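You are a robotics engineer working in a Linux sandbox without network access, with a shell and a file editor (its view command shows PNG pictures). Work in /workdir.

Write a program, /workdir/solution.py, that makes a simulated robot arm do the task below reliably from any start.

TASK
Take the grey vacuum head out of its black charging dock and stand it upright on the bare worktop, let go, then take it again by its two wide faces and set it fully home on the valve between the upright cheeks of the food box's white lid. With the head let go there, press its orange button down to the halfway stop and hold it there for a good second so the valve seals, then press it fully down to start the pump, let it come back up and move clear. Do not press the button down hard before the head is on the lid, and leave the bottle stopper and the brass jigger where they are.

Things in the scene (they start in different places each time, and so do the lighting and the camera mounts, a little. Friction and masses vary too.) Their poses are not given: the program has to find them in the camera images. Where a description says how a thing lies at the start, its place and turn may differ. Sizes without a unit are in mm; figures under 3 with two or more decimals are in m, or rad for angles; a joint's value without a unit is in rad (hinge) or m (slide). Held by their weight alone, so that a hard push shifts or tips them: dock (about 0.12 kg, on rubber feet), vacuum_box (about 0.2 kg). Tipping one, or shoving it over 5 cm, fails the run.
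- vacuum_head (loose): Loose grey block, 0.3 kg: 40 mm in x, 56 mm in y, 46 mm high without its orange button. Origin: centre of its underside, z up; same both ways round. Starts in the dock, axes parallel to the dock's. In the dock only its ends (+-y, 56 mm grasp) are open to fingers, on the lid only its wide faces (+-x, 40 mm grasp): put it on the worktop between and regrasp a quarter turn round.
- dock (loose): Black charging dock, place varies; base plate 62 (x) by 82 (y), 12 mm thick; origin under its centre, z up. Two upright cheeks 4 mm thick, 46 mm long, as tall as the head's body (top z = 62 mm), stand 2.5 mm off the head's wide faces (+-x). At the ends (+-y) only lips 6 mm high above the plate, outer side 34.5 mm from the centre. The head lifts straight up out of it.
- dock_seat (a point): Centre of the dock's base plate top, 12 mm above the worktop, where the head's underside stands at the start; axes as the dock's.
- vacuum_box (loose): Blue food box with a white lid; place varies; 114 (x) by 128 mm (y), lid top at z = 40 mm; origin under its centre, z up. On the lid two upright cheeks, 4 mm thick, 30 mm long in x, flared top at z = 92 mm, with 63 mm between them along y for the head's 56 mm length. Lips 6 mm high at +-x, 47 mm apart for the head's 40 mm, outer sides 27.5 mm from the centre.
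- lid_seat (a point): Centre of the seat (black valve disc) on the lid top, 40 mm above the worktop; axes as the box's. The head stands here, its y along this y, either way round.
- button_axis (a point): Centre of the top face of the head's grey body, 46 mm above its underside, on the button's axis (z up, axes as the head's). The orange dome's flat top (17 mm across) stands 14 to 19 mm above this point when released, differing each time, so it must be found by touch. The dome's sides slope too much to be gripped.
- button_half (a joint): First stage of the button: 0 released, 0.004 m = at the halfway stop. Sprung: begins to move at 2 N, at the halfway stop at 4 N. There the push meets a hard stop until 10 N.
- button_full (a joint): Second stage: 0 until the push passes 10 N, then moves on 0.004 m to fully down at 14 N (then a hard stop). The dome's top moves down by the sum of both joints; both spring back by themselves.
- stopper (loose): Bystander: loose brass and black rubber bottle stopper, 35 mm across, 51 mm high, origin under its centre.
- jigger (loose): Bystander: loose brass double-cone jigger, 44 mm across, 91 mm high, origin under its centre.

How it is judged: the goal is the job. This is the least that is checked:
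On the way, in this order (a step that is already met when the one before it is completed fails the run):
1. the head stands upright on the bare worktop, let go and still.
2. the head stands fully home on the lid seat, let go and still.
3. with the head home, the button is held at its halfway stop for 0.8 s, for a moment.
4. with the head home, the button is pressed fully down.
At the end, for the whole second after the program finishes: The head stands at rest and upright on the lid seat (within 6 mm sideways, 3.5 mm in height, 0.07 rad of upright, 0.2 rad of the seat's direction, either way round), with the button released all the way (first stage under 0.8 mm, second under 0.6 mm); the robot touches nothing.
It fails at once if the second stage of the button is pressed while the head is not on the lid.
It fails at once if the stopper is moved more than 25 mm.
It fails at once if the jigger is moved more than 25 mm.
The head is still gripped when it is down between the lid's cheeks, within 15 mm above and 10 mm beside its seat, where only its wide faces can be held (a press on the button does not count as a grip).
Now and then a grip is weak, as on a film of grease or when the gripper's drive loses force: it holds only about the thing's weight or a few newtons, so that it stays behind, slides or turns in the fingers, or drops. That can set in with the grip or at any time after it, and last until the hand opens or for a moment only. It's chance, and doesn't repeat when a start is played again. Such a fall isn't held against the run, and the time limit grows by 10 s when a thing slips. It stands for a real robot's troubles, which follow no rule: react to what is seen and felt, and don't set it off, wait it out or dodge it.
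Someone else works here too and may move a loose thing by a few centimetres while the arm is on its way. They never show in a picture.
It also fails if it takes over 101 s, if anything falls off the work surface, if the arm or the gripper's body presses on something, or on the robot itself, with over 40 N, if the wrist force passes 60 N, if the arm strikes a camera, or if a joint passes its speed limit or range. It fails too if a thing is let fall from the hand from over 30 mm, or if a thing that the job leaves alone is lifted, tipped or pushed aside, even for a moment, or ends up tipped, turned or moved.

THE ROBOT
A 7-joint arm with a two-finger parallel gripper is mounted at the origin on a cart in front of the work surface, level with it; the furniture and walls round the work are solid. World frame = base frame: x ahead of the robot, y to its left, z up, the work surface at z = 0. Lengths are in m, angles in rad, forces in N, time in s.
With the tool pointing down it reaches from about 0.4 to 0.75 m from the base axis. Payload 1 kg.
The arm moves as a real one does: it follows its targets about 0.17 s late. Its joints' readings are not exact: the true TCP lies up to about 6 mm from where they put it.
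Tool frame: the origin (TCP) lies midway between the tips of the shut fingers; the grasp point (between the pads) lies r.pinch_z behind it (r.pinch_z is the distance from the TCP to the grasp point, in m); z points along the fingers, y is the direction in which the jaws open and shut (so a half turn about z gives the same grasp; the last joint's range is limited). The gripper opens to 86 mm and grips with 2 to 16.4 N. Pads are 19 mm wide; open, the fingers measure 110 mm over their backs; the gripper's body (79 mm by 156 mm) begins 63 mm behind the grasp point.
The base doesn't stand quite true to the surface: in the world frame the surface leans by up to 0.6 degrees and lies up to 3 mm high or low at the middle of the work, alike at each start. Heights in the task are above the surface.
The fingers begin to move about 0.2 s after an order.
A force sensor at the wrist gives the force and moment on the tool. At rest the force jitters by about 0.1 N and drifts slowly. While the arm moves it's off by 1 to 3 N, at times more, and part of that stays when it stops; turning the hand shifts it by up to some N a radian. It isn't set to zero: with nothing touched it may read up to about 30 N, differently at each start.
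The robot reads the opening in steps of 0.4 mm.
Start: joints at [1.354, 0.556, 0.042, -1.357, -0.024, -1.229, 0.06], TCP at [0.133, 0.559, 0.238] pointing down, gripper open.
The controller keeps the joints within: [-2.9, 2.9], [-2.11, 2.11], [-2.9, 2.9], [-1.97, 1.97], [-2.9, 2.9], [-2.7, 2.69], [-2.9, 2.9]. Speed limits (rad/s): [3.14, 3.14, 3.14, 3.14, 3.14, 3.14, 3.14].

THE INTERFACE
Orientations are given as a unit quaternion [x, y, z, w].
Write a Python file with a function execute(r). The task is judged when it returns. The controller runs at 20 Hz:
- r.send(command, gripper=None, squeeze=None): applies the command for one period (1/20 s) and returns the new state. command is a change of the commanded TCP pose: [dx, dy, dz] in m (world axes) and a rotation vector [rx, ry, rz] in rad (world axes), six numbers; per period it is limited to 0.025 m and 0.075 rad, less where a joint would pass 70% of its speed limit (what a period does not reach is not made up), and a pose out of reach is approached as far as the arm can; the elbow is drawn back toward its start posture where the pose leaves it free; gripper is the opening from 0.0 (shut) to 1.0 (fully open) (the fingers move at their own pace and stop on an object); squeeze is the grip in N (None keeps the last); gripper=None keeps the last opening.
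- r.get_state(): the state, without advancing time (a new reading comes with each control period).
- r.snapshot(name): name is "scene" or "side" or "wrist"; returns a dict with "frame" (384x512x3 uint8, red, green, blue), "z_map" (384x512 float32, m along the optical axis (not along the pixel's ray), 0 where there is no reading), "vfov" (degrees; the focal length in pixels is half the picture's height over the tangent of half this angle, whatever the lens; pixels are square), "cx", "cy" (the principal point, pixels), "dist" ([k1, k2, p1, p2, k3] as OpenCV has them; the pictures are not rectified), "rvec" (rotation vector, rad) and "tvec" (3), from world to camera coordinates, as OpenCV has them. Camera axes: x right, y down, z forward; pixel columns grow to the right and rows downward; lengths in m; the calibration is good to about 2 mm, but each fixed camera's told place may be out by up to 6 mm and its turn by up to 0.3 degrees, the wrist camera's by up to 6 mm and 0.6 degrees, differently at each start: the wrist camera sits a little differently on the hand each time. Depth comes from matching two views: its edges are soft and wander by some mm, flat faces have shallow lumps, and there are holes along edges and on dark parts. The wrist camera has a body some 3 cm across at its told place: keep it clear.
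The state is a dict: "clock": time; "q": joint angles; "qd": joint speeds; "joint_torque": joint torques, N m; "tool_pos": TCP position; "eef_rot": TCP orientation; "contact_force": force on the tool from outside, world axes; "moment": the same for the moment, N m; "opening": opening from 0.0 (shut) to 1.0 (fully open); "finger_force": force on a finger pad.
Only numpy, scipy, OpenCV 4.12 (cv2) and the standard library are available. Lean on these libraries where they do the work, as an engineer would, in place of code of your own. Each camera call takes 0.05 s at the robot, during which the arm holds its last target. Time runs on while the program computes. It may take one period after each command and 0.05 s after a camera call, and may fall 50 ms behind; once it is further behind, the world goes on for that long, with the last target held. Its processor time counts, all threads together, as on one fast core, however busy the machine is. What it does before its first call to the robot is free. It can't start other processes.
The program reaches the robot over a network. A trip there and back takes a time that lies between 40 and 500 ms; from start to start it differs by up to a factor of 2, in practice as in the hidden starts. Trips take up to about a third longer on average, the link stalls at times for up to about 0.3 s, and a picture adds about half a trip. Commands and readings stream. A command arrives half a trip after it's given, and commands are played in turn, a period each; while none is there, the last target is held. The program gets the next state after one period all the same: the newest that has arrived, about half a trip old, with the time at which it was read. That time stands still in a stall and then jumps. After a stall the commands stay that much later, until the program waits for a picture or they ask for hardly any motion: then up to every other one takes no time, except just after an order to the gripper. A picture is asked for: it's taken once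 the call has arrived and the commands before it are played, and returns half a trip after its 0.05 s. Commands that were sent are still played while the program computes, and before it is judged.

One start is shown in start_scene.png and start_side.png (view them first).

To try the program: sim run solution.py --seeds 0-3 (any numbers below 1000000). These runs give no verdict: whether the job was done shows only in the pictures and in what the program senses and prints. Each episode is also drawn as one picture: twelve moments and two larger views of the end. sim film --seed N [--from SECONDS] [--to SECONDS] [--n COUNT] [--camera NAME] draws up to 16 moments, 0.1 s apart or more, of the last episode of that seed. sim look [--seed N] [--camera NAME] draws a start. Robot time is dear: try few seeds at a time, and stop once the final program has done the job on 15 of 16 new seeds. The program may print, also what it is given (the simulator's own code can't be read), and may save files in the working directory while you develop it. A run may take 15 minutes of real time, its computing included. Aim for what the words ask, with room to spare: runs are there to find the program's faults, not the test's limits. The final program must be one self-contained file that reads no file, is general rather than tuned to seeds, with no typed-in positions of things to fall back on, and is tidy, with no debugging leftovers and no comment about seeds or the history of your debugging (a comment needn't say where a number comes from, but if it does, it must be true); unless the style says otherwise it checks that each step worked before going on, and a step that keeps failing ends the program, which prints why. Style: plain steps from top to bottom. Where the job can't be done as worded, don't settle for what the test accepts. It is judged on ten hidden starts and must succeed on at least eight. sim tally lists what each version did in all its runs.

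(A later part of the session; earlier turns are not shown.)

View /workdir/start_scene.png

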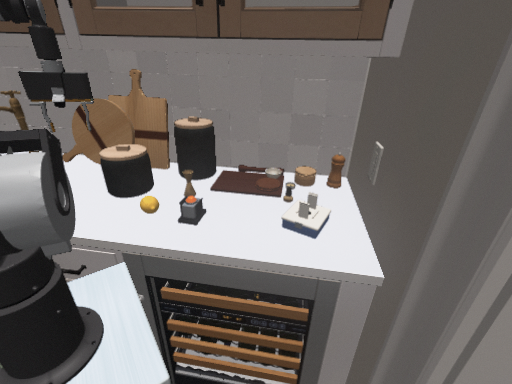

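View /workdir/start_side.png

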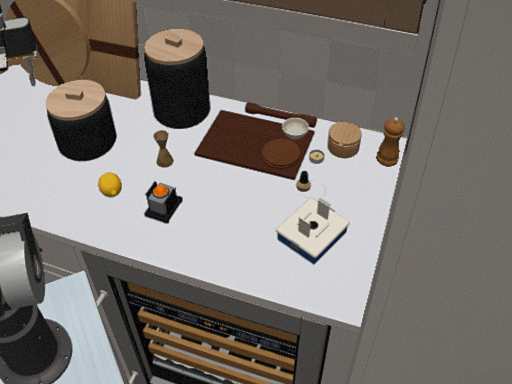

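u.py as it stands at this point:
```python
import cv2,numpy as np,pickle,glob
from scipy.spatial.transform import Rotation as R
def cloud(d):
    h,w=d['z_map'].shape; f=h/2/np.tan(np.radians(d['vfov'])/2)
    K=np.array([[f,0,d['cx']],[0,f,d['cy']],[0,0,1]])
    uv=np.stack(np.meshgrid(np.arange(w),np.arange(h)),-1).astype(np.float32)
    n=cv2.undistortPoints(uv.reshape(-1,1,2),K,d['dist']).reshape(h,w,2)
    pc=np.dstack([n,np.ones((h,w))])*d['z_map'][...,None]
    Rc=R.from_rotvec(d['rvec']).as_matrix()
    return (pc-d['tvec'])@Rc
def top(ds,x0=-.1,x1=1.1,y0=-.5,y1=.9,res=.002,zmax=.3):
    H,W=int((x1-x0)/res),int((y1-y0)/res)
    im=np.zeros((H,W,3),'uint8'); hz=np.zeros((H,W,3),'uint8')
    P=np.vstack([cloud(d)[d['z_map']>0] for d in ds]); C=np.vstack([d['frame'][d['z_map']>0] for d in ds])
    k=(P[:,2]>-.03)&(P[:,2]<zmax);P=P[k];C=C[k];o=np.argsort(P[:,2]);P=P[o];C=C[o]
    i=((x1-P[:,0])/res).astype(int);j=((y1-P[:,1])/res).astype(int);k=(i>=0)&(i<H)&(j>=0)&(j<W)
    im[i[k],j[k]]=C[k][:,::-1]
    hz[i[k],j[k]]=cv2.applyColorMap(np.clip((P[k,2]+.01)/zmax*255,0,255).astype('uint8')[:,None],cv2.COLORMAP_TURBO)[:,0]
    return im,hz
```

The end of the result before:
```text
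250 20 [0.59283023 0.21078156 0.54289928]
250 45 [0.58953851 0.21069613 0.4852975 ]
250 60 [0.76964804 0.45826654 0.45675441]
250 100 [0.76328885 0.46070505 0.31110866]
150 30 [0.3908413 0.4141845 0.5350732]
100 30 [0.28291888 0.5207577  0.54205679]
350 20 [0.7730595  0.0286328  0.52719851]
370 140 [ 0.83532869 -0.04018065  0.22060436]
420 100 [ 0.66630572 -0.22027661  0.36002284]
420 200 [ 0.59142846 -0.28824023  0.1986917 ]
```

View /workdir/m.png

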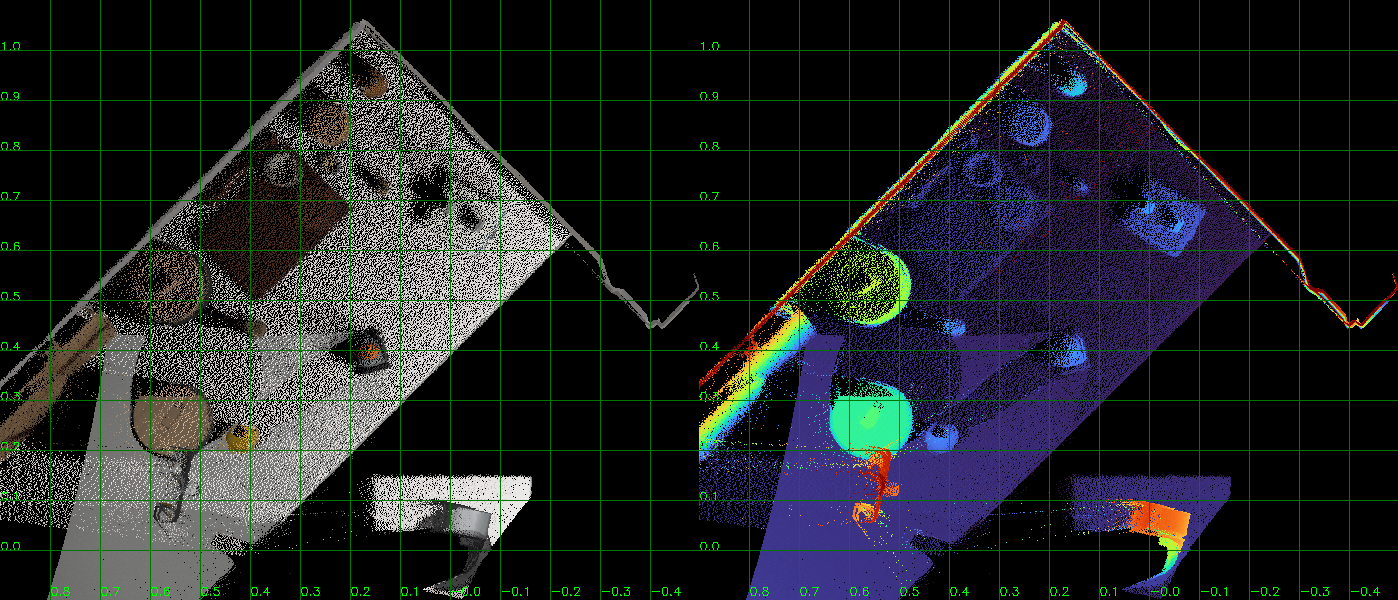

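```bash
cd /workdir; cat > probe1.py <<'E'
import numpy as np, pickle, time, cv2
from scipy.spatial.transform import Rotation as R
def cloud(d):
    h,w=d['z_map'].shape; f=h/2/np.tan(np.radians(d['vfov'])/2)
    K=np.array([[f,0,d['cx']],[0,f,d['cy']],[0,0,1]])
    uv=np.stack(np.meshgrid(np.arange(w),np.arange(h)),-1).astype(np.float32)
    n=cv2.undistortPoints(uv.reshape(-1,1,2),K,d['dist']).reshape(h,w,2)
    pc=np.dstack([n,np.ones((h,w))])*d['z_map'][...,None]
    return (pc-d['tvec'])@R.from_rotvec(d['rvec']).as_matrix()
def down(y): return R.from_euler('z',y)*R.from_euler('x',np.pi)
def execute(r):
    log=[];shots=[]
    s=r.get_state(); cur=[s['tool_pos'].copy(),R.from_quat(s['eef_rot'])]
    def send(c,g=None):
        s=r.send(c,gripper=g); log.append((cur[0].copy(),cur[1].as_quat(),g,s)); return s
    def wait(n,g=None):
        for _ in range(n): send(np.zeros(6),g)
    def move(p,y):
        dp=np.array(p)-cur[0]; dr=(down(y)*cur[1].inv()).as_rotvec()
        n=int(max(np.linalg.norm(dp)/.012,np.linalg.norm(dr)/.045,6))+1
        t=np.linspace(0,1,n+1); w=np.diff(3*t*t-2*t**3)
        for k in w:
            cur[0]=cur[0]+dp*k; cur[1]=R.from_rotvec(dr*k)*cur[1]; send(np.r_[dp*k,dr*k])
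        wait(10)
    def shot(n='wrist'):
        d=r.snapshot(n); d['s']=r.get_state(); d['name']=n; shots.append(d); return d
    d=shot('side'); shot('scene'); shot()
    P=cloud(d); hsv=cv2.cvtColor(d['frame'],cv2.COLOR_RGB2HSV); ok=(d['z_map']>0)&(P[...,2]>0)&(P[...,2]<.1)
    o=ok&(hsv[...,0]<14)&(hsv[...,1]>190)&(hsv[...,2]>140)&(P[...,2]>.05); b=ok&(hsv[...,0]>100)&(hsv[...,0]<120)&(hsv[...,1]>140)&(hsv[...,2]>40)
    ho=np.median(P[o],0); bo=np.median(P[b],0); print(ho,bo,o.sum(),b.sum())
    l=ok&(np.linalg.norm(P[...,:2]-bo[:2],axis=-1)<.14)&(abs(P[...,2]-.04)<.008)&(hsv[...,1]<50); bo=P[l].mean(0); print(bo)
    move([.22,.33,.22],np.radians(76))
    move([ho[0],ho[1],.18],np.radians(45)); shot()
    move([ho[0],ho[1],.12],np.radians(45)); shot()
    move([ho[0],ho[1],.12],np.radians(135)); shot()
    move([ho[0],ho[1],.12],np.radians(45)); shot()
    move([ho[0],ho[1],.12],np.radians(-45)); shot()
    for g in (.7,.45,0.): wait(22,g); shot()
    wait(20,1.)
    move([ho[0],ho[1],.17],np.radians(45))
    move([bo[0],bo[1],.17],np.radians(45)); shot(); shot('scene')
    move([bo[0],bo[1],.125],np.radians(45)); shot()
    pickle.dump((log,shots),open('p1_%d.pkl'%int(time.time()*1000),'wb'))
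E
sim run probe1.py --seeds 0-1; ls . pics; for s in $(seq 7 30); do sim look --seed $s --camera side >/dev/null; done; ls -t pics | head -30
```

```text
seed 0: ran (24.31 s, 0.05 s of it while the program computed)
  peaks (forces smoothed over 0.04 s; joint_speed as a share of its limit): {'wrist_N': 1.52, 'joint_speed': 0.38}
  printed:
    [0.39542574 0.15883892 0.06554116] [ 0.63102026 -0.07736582  0.01050498] 83 212
    [ 0.66089687 -0.02930434  0.03560311]
seed 1: ran (26.33 s)
  peaks (forces smoothed over 0.04 s; joint_speed as a share of its limit): {'wrist_N': 1.28, 'joint_speed': 0.39}
  printed:
    [ 0.64033298 -0.08879424  0.06525503] [0.41711041 0.2076643  0.01444166] 97 242
    [0.44073716 0.24491564 0.03677172]
seed 0 drawn, picture: /workdir/pics/film_3_0.png
seed 1 drawn, picture: /workdir/pics/film_3_1.png
2 run
.:
d0_1799217369021.pkl
m.png
m2.png
p1_1799217486991.pkl
p1_1799217488515.pkl
pics
probe0.py
probe1.py
start_scene.png
start_side.png
u.py

pics:
film_3_0.png
film_3_1.png
look_1.png
look_2.png
look_3.png
look_4.png
look_5.png
look_6.png
look_7.png
look_31.png
look_30.png
look_29.png
look_28.png
look_27.png
look_26.png
look_25.png
look_24.png
look_23.png
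look_22.png
look_21.png
look_20.png
look_19.png
look_18.png
look_17.png
look_16.png
look_15.png
look_14.png
look_13.png
look_12.png
look_11.png
look_10.png
look_9.png
look_8.png
film_3_1.png
film_3_0.png
look_7.png
look_6.png
look_5.png
look_4.png
```

```bash
cd /workdir; python3 -c "
from u import *
ims=[cv2.imread(f'pics/look_{i}.png')[90:340,80:460] for i in range(8,32)]
cv2.imwrite('m.png',np.vstack([np.hstack(ims[i:i+4]) for i in range(0,24,4)]))
f=sorted(glob.glob('p1*'))
log,sh=pickle.load(open(f[0],'rb'))
ims=[s['frame'][...,::-1] for s in sh[3:]]; ims=ims[:12]+[ims[0]*0]*(12-len(ims))
cv2.imwrite('m2.png',np.vstack([np.hstack(ims[i:i+3]) for i in range(0,12,3)]))
"
```

View /workdir/m.png

View /workdir/m2.png

View /workdir/pics/film_3_1.png

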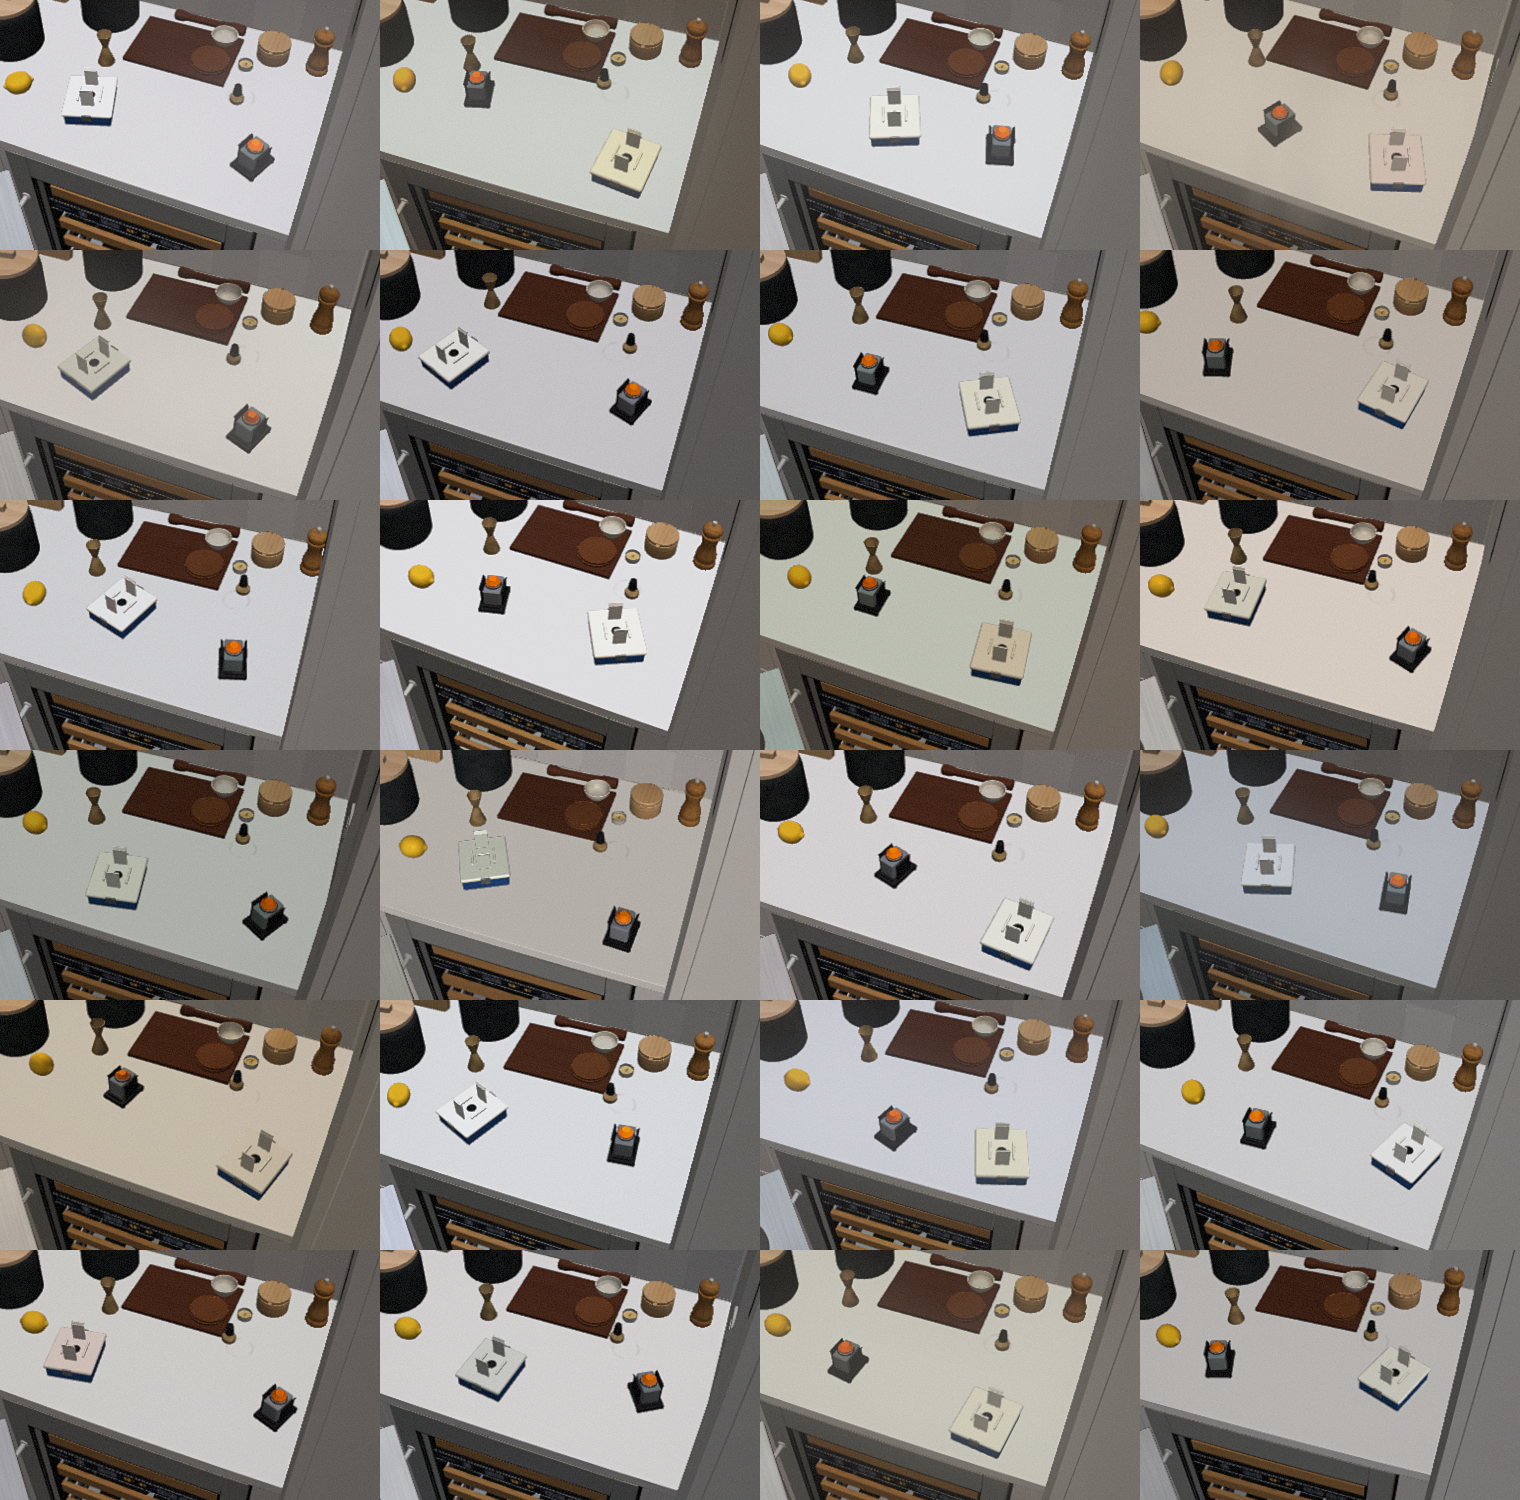

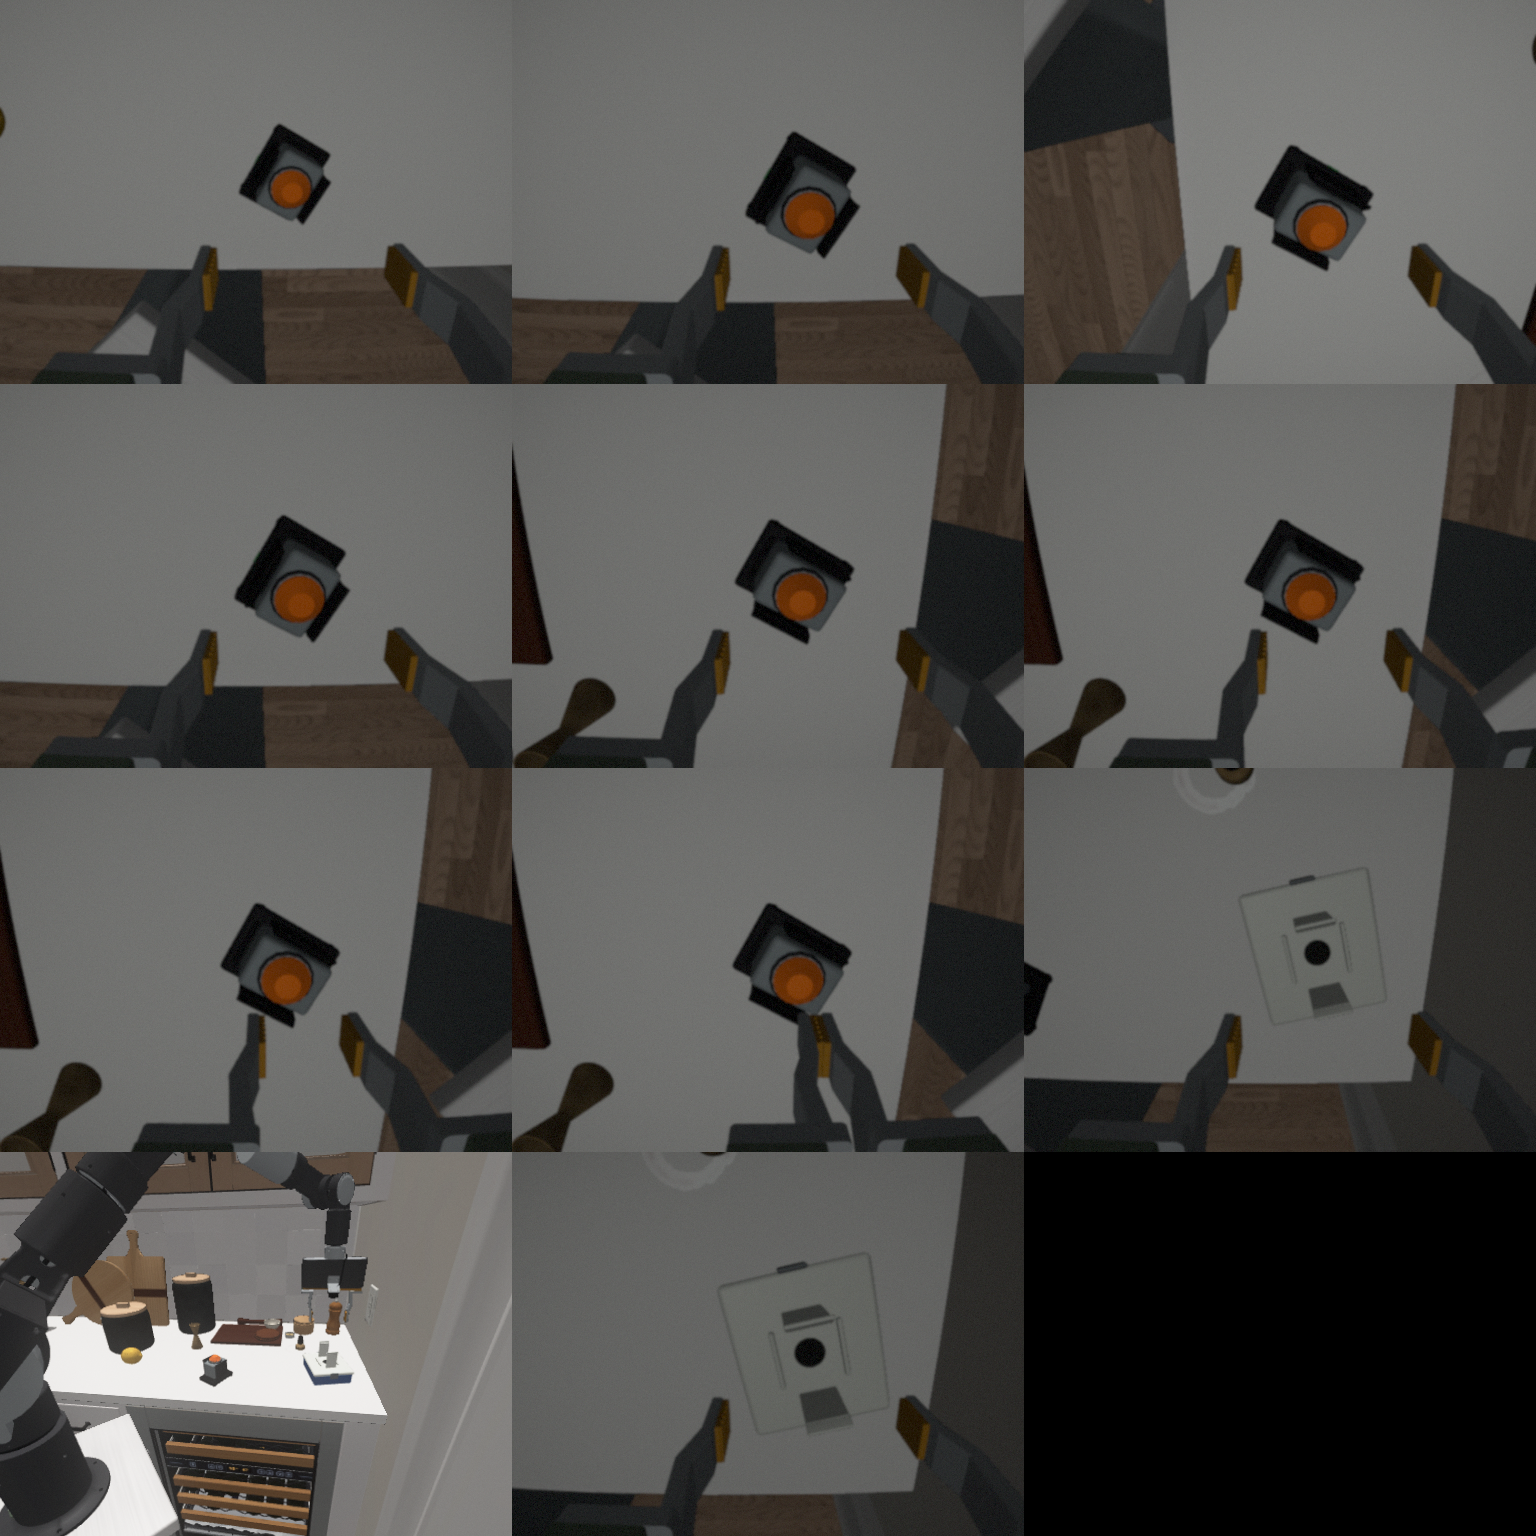

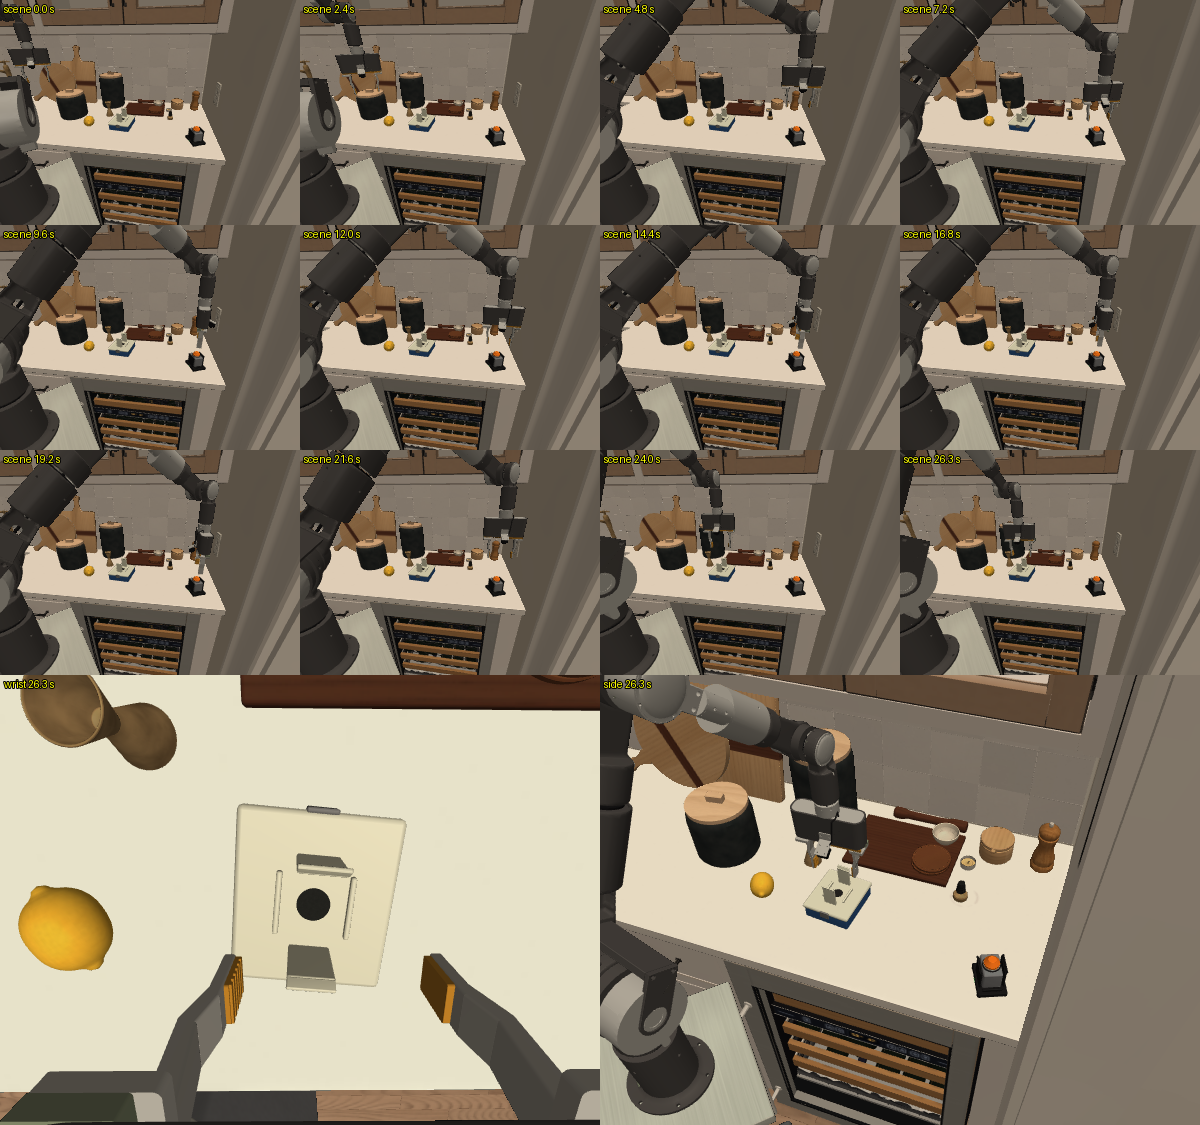

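```bash
cd /workdir; cat > a1.py <<'E'
from u import *
np.set_printoptions(precision=4,suppress=True,linewidth=200)
fs=sorted(glob.glob('p1*'))
rows=[]
for f in fs:
  log,sh=pickle.load(open(f,'rb'))
  print(f)
  for i in range(0,len(log),12):
    p,q,g,s=log[i]; print(i,round(s['clock'],2),p,(s['tool_pos']-p)*1e3,(R.from_quat(s['eef_rot'])*R.from_quat(q).inv()).as_rotvec(),s['contact_force'].round(1),round(s['opening'],2),s['q'].round(2))
  row=[];row2=[]
  for k in (4,5,7,13):
    d=sh[k];P=cloud(d);z=P[...,2]
    im=cv2.applyColorMap(np.clip((z+.01)/.11*255,0,255).astype('uint8'),cv2.COLORMAP_TURBO);im[d['z_map']==0]=0
    row.append(cv2.resize(im[80:300,180:400],None,fx=1.7,fy=1.7)); row2.append(cv2.resize(cv2.convertScaleAbs(d['frame'][80:300,180:400,::-1],alpha=1.8),None,fx=1.7,fy=1.7))
  rows+=[np.hstack(row),np.hstack(row2)]
  for d in sh[2:]:
    if d['name']!='wrist':continue
    P=cloud(d);hsv=cv2.cvtColor(d['frame'],cv2.COLOR_RGB2HSV);ok=d['z_map']>0
    o=ok&(hsv[...,0]<15)&(hsv[...,1]>170)&(P[...,2]>.05)&(P[...,2]<.09)
    t=ok&(abs(P[...,2])<.012)
    A=np.c_[P[t][:,:2]-d['s']['tool_pos'][:2],np.ones(t.sum())];c=np.linalg.lstsq(A,P[t][:,2],rcond=None)[0]
    Rt=R.from_quat(d['s']['eef_rot']).as_matrix();Rc=R.from_rotvec(d['rvec']).as_matrix()
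    print(P[o].mean(0) if o.any() else None,c,np.std(A@c-P[t][:,2]).round(4),Rt.T@(-Rc.T@d['tvec']-d['s']['tool_pos']),d['vfov'])
cv2.imwrite('m.png',np.vstack(rows))
E
python3 a1.py
```

View /workdir/m.png

```text
p1_1799217486991.pkl
0 0.6 [0.1324 0.5581 0.2381] [-0.6865  1.6623  0.2239] [0.0004 0.     0.0003] [  5.9  11.8 -20.4] 1.0 [ 1.35  0.56  0.04 -1.36 -0.02 -1.23  0.06]
12 1.2 [0.1914 0.4046 0.2259] [-32.0727  87.2256   9.3752] [ 0.0057 -0.0033  0.011 ] [  6.9  13.6 -20.7] 1.0 [ 1.31  0.45 -0.01 -1.55  0.   -1.13 -0.04]
24 1.8 [0.22 0.33 0.22] [-0.5885  9.5476  4.5696] [ 0.0066 -0.0072  0.0015] [  6.1  11.8 -20.3] 1.0 [ 1.17  0.27 -0.14 -1.87  0.04 -1.   -0.31]
36 2.4 [0.2548 0.2961 0.2121] [-31.1687  32.0848   8.3346] [ 0.0025 -0.0033  0.1002] [  5.4  12.9 -20.8] 1.0 [ 1.16  0.26 -0.15 -1.89  0.05 -0.99 -0.33]
48 3.0 [0.3857 0.1683 0.1822] [-52.1966  48.6513  11.9312] [-0.0019  0.001   0.1571] [  5.9  10.1 -19.6] 1.0 [ 0.87  0.35 -0.29 -1.89  0.12 -0.92 -0.45]
60 3.6 [0.3954 0.1588 0.18  ] [-0.0606  0.0494  0.3598] [-0.0013 -0.0012  0.001 ] [  6.3  12.1 -20.6] 1.0 [ 0.69  0.43 -0.33 -1.82  0.17 -0.92 -0.51]
72 4.41 [0.3954 0.1588 0.12  ] [ 4.8833 -1.8558 11.4264] [-0.0034 -0.0065 -0.0057] [  6.1  12.7 -21.1] 1.0 [ 0.66  0.51 -0.32 -1.87  0.21 -0.78 -0.54]
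84 5.22 [0.3954 0.1588 0.12  ] [1.262  0.0872 0.0222] [-0.0005 -0.0017 -0.1125] [  7.   11.3 -19.9] 1.0 [ 0.66  0.53 -0.3  -1.89  0.22 -0.76 -0.56]
96 5.81 [0.3954 0.1588 0.12  ] [-0.0424 -0.6046 -3.2609] [-0.0038  0.0043 -0.3581] [  6.7  12.1 -19.9] 1.0 [ 0.59  0.5  -0.2  -1.92  0.14 -0.74 -0.94]
108 6.42 [0.3954 0.1588 0.12  ] [-0.0323 -0.7344 -3.1035] [-0.0011  0.0052 -0.2532] [  4.4  12.3 -20.7] 1.0 [ 0.51  0.47 -0.09 -1.95  0.07 -0.73 -1.64]
120 7.01 [0.3954 0.1588 0.12  ] [ 0.513  -0.6247 -1.8341] [ 0.0011  0.003  -0.0074] [  4.9  11.7 -20.1] 1.0 [ 0.49  0.46 -0.08 -1.95  0.06 -0.73 -1.97]
132 7.83 [0.3954 0.1588 0.12  ] [ 1.5597 -0.225   1.7543] [ 0.0033 -0.0061  0.1979] [  5.3  12.2 -20.1] 1.0 [ 0.51  0.46 -0.1  -1.95  0.07 -0.73 -1.93]
144 8.43 [0.3954 0.1588 0.12  ] [1.6613 0.4831 3.0323] [ 0.0036 -0.009   0.3544] [  5.   11.5 -20.2] 1.0 [ 0.62  0.5  -0.25 -1.91  0.18 -0.75 -1.43]
156 9.03 [0.3954 0.1588 0.12  ] [1.4433 0.9711 2.5874] [ 0.0031 -0.0071  0.1755] [  6.4  11.2 -19.2] 1.0 [ 0.75  0.57 -0.44 -1.85  0.33 -0.78 -0.84]
168 9.62 [0.3954 0.1588 0.12  ] [ 1.4081 -0.0294  0.7269] [-0.0006 -0.0031  0.0011] [  7.   11.8 -20.1] 1.0 [ 0.78  0.6  -0.48 -1.84  0.37 -0.79 -0.69]
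180 10.47 [0.3954 0.1588 0.12  ] [ 1.3102 -0.2426  0.2835] [-0.0019 -0.0014  0.265 ] [  7.3  11.9 -20. ] 1.0 [ 0.8   0.62 -0.52 -1.83  0.41 -0.81 -0.56]
192 11.07 [0.3954 0.1588 0.12  ] [ 1.1338  0.2026 -0.1679] [-0.0022  0.0014  0.339 ] [  7.  11. -21.] 1.0 [ 0.89  0.7  -0.69 -1.78  0.57 -0.86  0.01]
204 11.68 [0.3954 0.1588 0.12  ] [ 1.2225  0.584  -0.4766] [-0.0023  0.0027  0.0799] [  6.8   9.6 -19.8] 1.0 [ 0.94  0.77 -0.8  -1.76  0.68 -0.92  0.55]
216 12.47 [0.3954 0.1588 0.12  ] [ 1.7692 -0.09    0.4826] [-0.002   0.0009 -0.0006] [  6.5  10.5 -20. ] 1.0 [ 0.92  0.75 -0.77 -1.77  0.65 -0.9   0.65]
228 13.07 [0.3954 0.1588 0.12  ] [ 1.3887 -0.3227  0.3263] [-0.0021  0.0016 -0.0007] [  7.   10.4 -20.4] 0.7 [ 0.91  0.73 -0.74 -1.77  0.61 -0.89  0.68]
240 13.88 [0.3954 0.1588 0.12  ] [ 1.3347 -0.2971  0.2304] [-0.0023  0.0017 -0.0006] [  6.9  10.3 -20.3] 0.7 [ 0.89  0.71 -0.7  -1.78  0.58 -0.87  0.71]
252 14.48 [0.3954 0.1588 0.12  ] [ 1.3438 -0.315   0.3059] [-0.0021  0.0017 -0.0007] [  6.8  10.4 -20.2] 0.45 [ 0.88  0.7  -0.68 -1.79  0.56 -0.86  0.72]
264 15.29 [0.3954 0.1588 0.12  ] [ 1.3477 -0.3203  0.2518] [-0.0023  0.0017 -0.0006] [  6.7  10.5 -20.1] 0.4 [ 0.87  0.69 -0.66 -1.79  0.54 -0.85  0.74]
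276 15.88 [0.3954 0.1588 0.12  ] [ 1.348  -0.3116  0.2905] [-0.0021  0.0017 -0.0007] [  6.9  10.3 -20.2] 0.0 [ 0.86  0.68 -0.64 -1.79  0.52 -0.85  0.75]
288 16.69 [0.3954 0.1588 0.12  ] [ 1.3368 -0.3021  0.2734] [-0.0022  0.0017 -0.0006] [  6.7  10.5 -20.2] 0.22 [ 0.86  0.67 -0.63 -1.8   0.51 -0.84  0.77]
300 17.29 [0.3954 0.1588 0.1201] [ 1.3632 -0.3098  0.183 ] [-0.0021  0.0016 -0.0044] [  6.8  10.1 -20.1] 1.0 [ 0.85  0.67 -0.62 -1.8   0.5  -0.84  0.77]
312 17.89 [0.3954 0.1588 0.1356] [  1.216   -0.4652 -10.0526] [-0.0029  0.0012 -0.3231] [  7.4  11.5 -20.6] 1.0 [ 0.83  0.63 -0.58 -1.81  0.45 -0.84  0.65]
324 18.5 [0.3954 0.1588 0.1601] [  2.1312  -0.7031 -11.3863] [-0.001  -0.004  -0.3771] [  6.6  10.9 -20.6] 1.0 [ 0.74  0.52 -0.42 -1.83  0.27 -0.85  0.09]
336 19.1 [0.3954 0.1588 0.17  ] [ 2.2654 -1.0353 -1.1768] [-0.0002 -0.0064 -0.0741] [  6.7  11.7 -20.1] 1.0 [ 0.64  0.43 -0.28 -1.85  0.15 -0.87 -0.41]
348 19.7 [0.4101 0.1484 0.17  ] [-13.479   10.0101   0.332 ] [-0.0015 -0.0024 -0.0009] [  6.9  12.  -20.6] 1.0 [ 0.63  0.43 -0.26 -1.85  0.14 -0.88 -0.48]
360 20.3 [0.5564 0.0447 0.17  ] [-81.9806  59.0018   1.477 ] [-0.0006 -0.0022 -0.0002] [  6.6  12.8 -20. ] 1.0 [ 0.42  0.52 -0.22 -1.68  0.13 -0.95 -0.64]
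372 20.9 [ 0.6609 -0.0293  0.17  ] [-33.2226  22.407   -0.7912] [-0.0024  0.0011 -0.0029] [  7.   11.5 -21.3] 1.0 [ 0.07  0.76 -0.09 -1.22  0.06 -1.17 -0.8 ]
384 21.94 [ 0.6609 -0.0293  0.1611] [ 1.5396 -0.2222  7.7985] [-0.0017 -0.0002 -0.0002] [  6.8  12.3 -20.1] 1.0 [-0.    0.82 -0.01 -1.08  0.01 -1.24 -0.8 ]
396 22.54 [ 0.6609 -0.0293  0.125 ] [ 1.7909 -0.418   3.062 ] [-0.0019 -0.0038 -0.0006] [  6.9  11.9 -20.3] 1.0 [-0.01  0.85  0.   -1.14 -0.   -1.15 -0.79]
[0.2006 0.5991 0.0679] [-0.0118  0.0132  0.0078] 0.001 [ 0.0774 -0.0199 -0.1446] 62.32140353035172
[0.4024 0.1569 0.0738] [-0.0057  0.0142  0.0032] 0.0011 [ 0.0773 -0.0202 -0.1446] 62.32140353035172
[0.403  0.157  0.0738] [-0.0063  0.0131  0.0033] 0.0009 [ 0.0776 -0.0197 -0.1449] 62.32140353035172
[0.4029 0.1576 0.0739] [-0.0025  0.0025  0.0031] 0.0013 [ 0.0771 -0.0198 -0.1445] 62.32140353035172
[0.403  0.157  0.0739] [-0.0062  0.0125  0.0033] 0.0009 [ 0.0774 -0.02   -0.1447] 62.32140353035172
[0.403  0.1593 0.0741] [0.0057 0.0139 0.0033] 0.001 [ 0.0773 -0.0208 -0.1447] 62.32140353035172
[0.4032 0.1611 0.0738] [0.006  0.0142 0.0033] 0.001 [ 0.0774 -0.02   -0.1446] 62.32140353035172
[0.4033 0.161  0.0739] [0.0064 0.0143 0.0032] 0.0011 [ 0.0775 -0.02   -0.1446] 62.32140353035172
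[0.4034 0.1608 0.0741] [0.0065 0.0144 0.0032] 0.0011 [ 0.0774 -0.02   -0.1446] 62.32140353035172
None [-0.006   0.009   0.0009] 0.0015 [ 0.0773 -0.0203 -0.145 ] 62.32140353035172
None [-0.0057  0.0084  0.0009] 0.0015 [ 0.0775 -0.02   -0.1453] 62.32140353035172
p1_1799217488515.pkl
0 0.68 [0.1324 0.5581 0.2381] [-0.5228  1.6024  0.2213] [ 0.0003 -0.0001  0.    ] [  2.  -11.2  -5.3] 1.0 [ 1.35  0.56  0.04 -1.36 -0.02 -1.23  0.06]
12 1.28 [0.1914 0.4046 0.2259] [-34.214   92.1537   9.7147] [ 0.0059 -0.0029  0.0115] [  2.  -10.3  -4.7] 1.0 [ 1.32  0.45 -0.01 -1.54  0.   -1.14 -0.03]
24 1.88 [0.22 0.33 0.22] [-1.3069 11.6109  4.8912] [ 0.0066 -0.0074  0.0018] [  1.8 -11.4  -4.2] 1.0 [ 1.18  0.27 -0.14 -1.87  0.04 -1.   -0.31]
36 2.48 [0.2367 0.3134 0.2184] [-14.8493  16.2656   2.2795] [ 0.0012 -0.0031  0.0213] [  1.6 -10.7  -5.5] 1.0 [ 1.16  0.26 -0.15 -1.89  0.04 -0.99 -0.33]
48 3.08 [0.3442 0.2063 0.2082] [-60.3907  61.5755   8.1501] [ 0.0036 -0.005   0.0795] [  1.4 -11.5  -5.7] 1.0 [ 1.    0.27 -0.22 -1.9   0.07 -0.97 -0.5 ]
60 3.68 [0.4924 0.0586 0.1941] [-72.9629  72.3086   7.3196] [-0.0002 -0.0022  0.0915] [  0.9 -11.4  -6.9] 1.0 [ 0.57  0.41 -0.29 -1.77  0.14 -0.98 -0.84]
72 4.28 [ 0.6115 -0.0601  0.1827] [-52.1696  47.6387   4.4857] [-0.0018  0.      0.0542] [  1.9 -11.1  -5.6] 1.0 [ 0.16  0.64 -0.22 -1.42  0.15 -1.1  -0.97]
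84 4.88 [ 0.6403 -0.0888  0.18  ] [-5.4126 -0.7913 -1.802 ] [-0.0026  0.0029 -0.0025] [  1.7 -12.2  -5.2] 1.0 [-0.04  0.79 -0.13 -1.13  0.09 -1.23 -0.94]
96 5.72 [ 0.6403 -0.0888  0.1233] [ 3.1803 -0.4789 53.3779] [-0.0025 -0.0083 -0.0004] [  1.4 -11.3  -4.9] 1.0 [-0.07  0.79 -0.07 -1.13  0.05 -1.22 -0.92]
108 6.56 [ 0.6403 -0.0888  0.12  ] [ 1.3987 -0.3857  0.3676] [-0.0017 -0.0022 -0.0045] [  1.6 -11.4  -5.2] 1.0 [-0.08  0.83 -0.03 -1.21  0.03 -1.1  -0.9 ]
120 7.17 [ 0.6403 -0.0888  0.12  ] [ 0.1114 -0.3028 -4.5321] [-0.0014  0.0049 -0.3018] [  1.3 -10.7  -5.3] 1.0 [-0.11  0.83  0.02 -1.22 -0.02 -1.09 -1.06]
132 7.77 [ 0.6403 -0.0888  0.12  ] [-0.0349 -0.886  -4.3596] [ 0.0005  0.005  -0.3551] [  2.1 -11.9  -4.2] 1.0 [-0.2   0.8   0.19 -1.28 -0.15 -1.09 -1.69]
144 8.37 [ 0.6403 -0.0888  0.12  ] [ 0.606  -1.2331 -4.1007] [ 0.0027  0.0032 -0.0654] [  1.8 -10.7  -4.7] 1.0 [-0.26  0.78  0.29 -1.31 -0.23 -1.09 -2.24]
156 9.2 [ 0.6403 -0.0888  0.12  ] [ 1.2565 -0.1538  0.5967] [ 0.002  -0.002   0.0564] [  2.3 -10.6  -5.2] 1.0 [-0.24  0.78  0.26 -1.3  -0.2  -1.09 -2.32]
168 9.8 [ 0.6403 -0.0888  0.12  ] [ 2.3505 -0.0623  4.5843] [-0.0007 -0.0086  0.3566] [  2.1 -11.5  -4.1] 1.0 [-0.18  0.79  0.15 -1.26 -0.12 -1.09 -2.05]
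180 10.39 [ 0.6403 -0.0888  0.12  ] [2.5236 0.796  4.3003] [-0.0012 -0.0089  0.3317] [  2.  -11.5  -5.2] 1.0 [-0.09  0.82 -0.01 -1.21  0.01 -1.1  -1.39]
192 11.0 [ 0.6403 -0.0888  0.12  ] [2.6566 1.0791 4.1472] [-0.0006 -0.0086  0.0187] [  1.5 -11.9  -5.1] 1.0 [-0.05  0.84 -0.09 -1.19  0.07 -1.11 -0.95]
204 11.85 [ 0.6403 -0.0888  0.12  ] [ 0.9119 -0.36   -1.5069] [-0.0014  0.0009  0.1434] [  1.2 -11.8  -4.7] 1.0 [-0.07  0.84 -0.06 -1.2   0.05 -1.1  -0.9 ]
216 12.45 [ 0.6403 -0.0888  0.12  ] [-0.1466 -1.1867  0.4595] [-0.0006 -0.0011  0.3701] [  1.3 -11.3  -4.7] 1.0 [-0.04  0.86 -0.13 -1.18  0.11 -1.11 -0.44]
228 13.05 [ 0.6403 -0.0888  0.12  ] [-0.2067 -0.9786  0.0036] [0.0005 0.0014 0.243 ] [  0.3 -10.6  -4.8] 1.0 [ 0.01  0.89 -0.23 -1.15  0.2  -1.13  0.26]
240 13.64 [ 0.6403 -0.0888  0.12  ] [ 0.3992  0.3164 -1.6094] [-0.0016  0.0054  0.0033] [  0.7 -10.7  -5.6] 1.0 [ 0.01  0.89 -0.23 -1.14  0.19 -1.13  0.56]
252 14.49 [ 0.6403 -0.0888  0.12  ] [ 1.3681 -0.3927  0.3479] [-0.0023  0.0016 -0.0007] [  0.5 -10.6  -5.2] 0.75 [-0.02  0.87 -0.17 -1.16  0.14 -1.12  0.6 ]
264 15.09 [ 0.6403 -0.0888  0.12  ] [ 1.3373 -0.3864  0.3449] [-0.0022  0.0016 -0.0007] [  0.5 -10.6  -5.3] 0.7 [-0.04  0.86 -0.11 -1.18  0.09 -1.11  0.63]
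276 15.93 [ 0.6403 -0.0888  0.12  ] [ 1.3411 -0.3273  0.3038] [-0.0022  0.0017 -0.0007] [  0.3 -10.6  -5.4] 0.45 [-0.06  0.85 -0.07 -1.19  0.06 -1.11  0.65]
288 16.77 [ 0.6403 -0.0888  0.12  ] [ 1.3325 -0.3972  0.3352] [-0.0022  0.0017 -0.0008] [  0.4 -10.8  -5.4] 0.45 [-0.08  0.84 -0.03 -1.2   0.03 -1.11  0.67]
300 17.38 [ 0.6403 -0.0888  0.12  ] [ 1.3543 -0.3554  0.3215] [-0.0022  0.0016 -0.0007] [  0.2 -10.7  -5.4] 0.0 [-0.09  0.83 -0.02 -1.21  0.01 -1.1   0.68]
312 18.21 [ 0.6403 -0.0888  0.12  ] [ 1.3517 -0.3111  0.3025] [-0.0022  0.0017 -0.0007] [  0.3 -10.6  -5.4] 0.0 [-0.1   0.83  0.01 -1.21 -0.01 -1.1   0.69]
324 18.81 [ 0.6403 -0.0888  0.12  ] [ 1.3509 -0.343   0.3054] [-0.0022  0.0016 -0.0007] [  0.4 -10.7  -5.3] 0.94 [-0.11  0.82  0.02 -1.22 -0.02 -1.1   0.7 ]
336 19.41 [ 0.6403 -0.0888  0.1266] [ 1.6104 -0.2253 -5.6014] [-0.0023  0.0007 -0.1807] [  0.7 -11.2  -5.4] 1.0 [-0.12  0.82  0.04 -1.22 -0.04 -1.1   0.68]
348 20.0 [ 0.6403 -0.0888  0.1503] [  2.1328  -0.675  -12.2287] [-0.0024 -0.0031 -0.3976] [  0.4 -11.3  -5.3] 1.0 [-0.19  0.78  0.16 -1.25 -0.13 -1.13  0.22]
360 20.61 [ 0.6403 -0.0888  0.169 ] [ 2.1192 -1.2404 -6.3294] [-0.0024 -0.0055 -0.2287] [  0.7 -12.7  -5.6] 1.0 [-0.27  0.73  0.31 -1.27 -0.23 -1.18 -0.47]
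372 21.21 [ 0.6403 -0.0888  0.17  ] [ 0.3452 -1.3334  0.4092] [-0.002  -0.002  -0.0028] [  1.6 -11.6  -5.5] 1.0 [-0.28  0.72  0.32 -1.26 -0.23 -1.19 -0.73]
384 21.81 [ 0.5886 -0.0023  0.17  ] [ 38.7119 -62.3584  -2.8726] [-0.0004  0.0025 -0.0002] [  1.6 -11.7  -4.3] 1.0 [-0.21  0.7   0.26 -1.31 -0.18 -1.16 -0.72]
396 22.41 [0.4846 0.1716 0.17  ] [ 53.0536 -81.1277  -0.0478] [-0.001  -0.0013  0.0031] [  1.6 -12.1  -5.8] 1.0 [ 0.09  0.53  0.18 -1.6  -0.11 -1.01 -0.48]
408 23.01 [0.4407 0.2449 0.17  ] [ 10.6113 -12.1134   0.5613] [ 0.0002 -0.002   0.0066] [  1.8 -10.9  -4.5] 1.0 [ 0.42  0.47  0.14 -1.72 -0.08 -0.96 -0.19]
420 24.1 [0.4407 0.2449 0.1427] [ 1.2707 -0.4066 27.6521] [-0.0016 -0.0024 -0.0008] [  1.1 -11.8  -5. ] 1.0 [ 0.48  0.47  0.1  -1.71 -0.06 -0.96 -0.18]
432 24.7 [0.4407 0.2449 0.125 ] [2.328  0.3664 1.5362] [-0.0006 -0.0039 -0.0006] [  1.6 -11.1  -5. ] 1.0 [ 0.51  0.54  0.07 -1.75 -0.05 -0.85 -0.19]
None [-0.0064  0.0112  0.0079] 0.001 [ 0.0774 -0.0199 -0.1446] 62.32140353035172
[ 0.6405 -0.0815  0.0732] [-0.0025  0.0034  0.0006] 0.0014 [ 0.0772 -0.0204 -0.1452] 62.32140353035172
[ 0.6408 -0.0808  0.0728] [-0.0022  0.0036  0.0005] 0.0015 [ 0.0776 -0.0199 -0.1455] 62.32140353035172
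[ 0.6394 -0.0882  0.0726] [ 0.0017 -0.0004  0.0004] 0.0018 [ 0.0775 -0.0206 -0.1438] 62.32140353035172
[ 0.6408 -0.0808  0.0728] [-0.002   0.0035  0.0005] 0.0015 [ 0.0784 -0.02   -0.1467] 62.32140353035172
[ 0.6484 -0.0807  0.0726] [-0.0004  0.0078  0.0003] 0.0015 [ 0.0776 -0.0205 -0.1443] 62.32140353035172
[ 0.6482 -0.0815  0.0726] [-0.0005  0.0082  0.0003] 0.0015 [ 0.0774 -0.02   -0.1445] 62.32140353035172
[ 0.6481 -0.0814  0.0726] [-0.0007  0.0083  0.0003] 0.0016 [ 0.0774 -0.02   -0.1446] 62.32140353035172
[ 0.6482 -0.0816  0.0726] [-0.0008  0.0084  0.0003] 0.0016 [ 0.0774 -0.02   -0.1446] 62.32140353035172
None [-0.0031  0.0102  0.0036] 0.0011 [ 0.0779 -0.0195 -0.1444] 62.32140353035172
[0.4435 0.424  0.0723] [-0.0034  0.0098  0.0035] 0.001 [ 0.0778 -0.0199 -0.1451] 62.32140353035172
```

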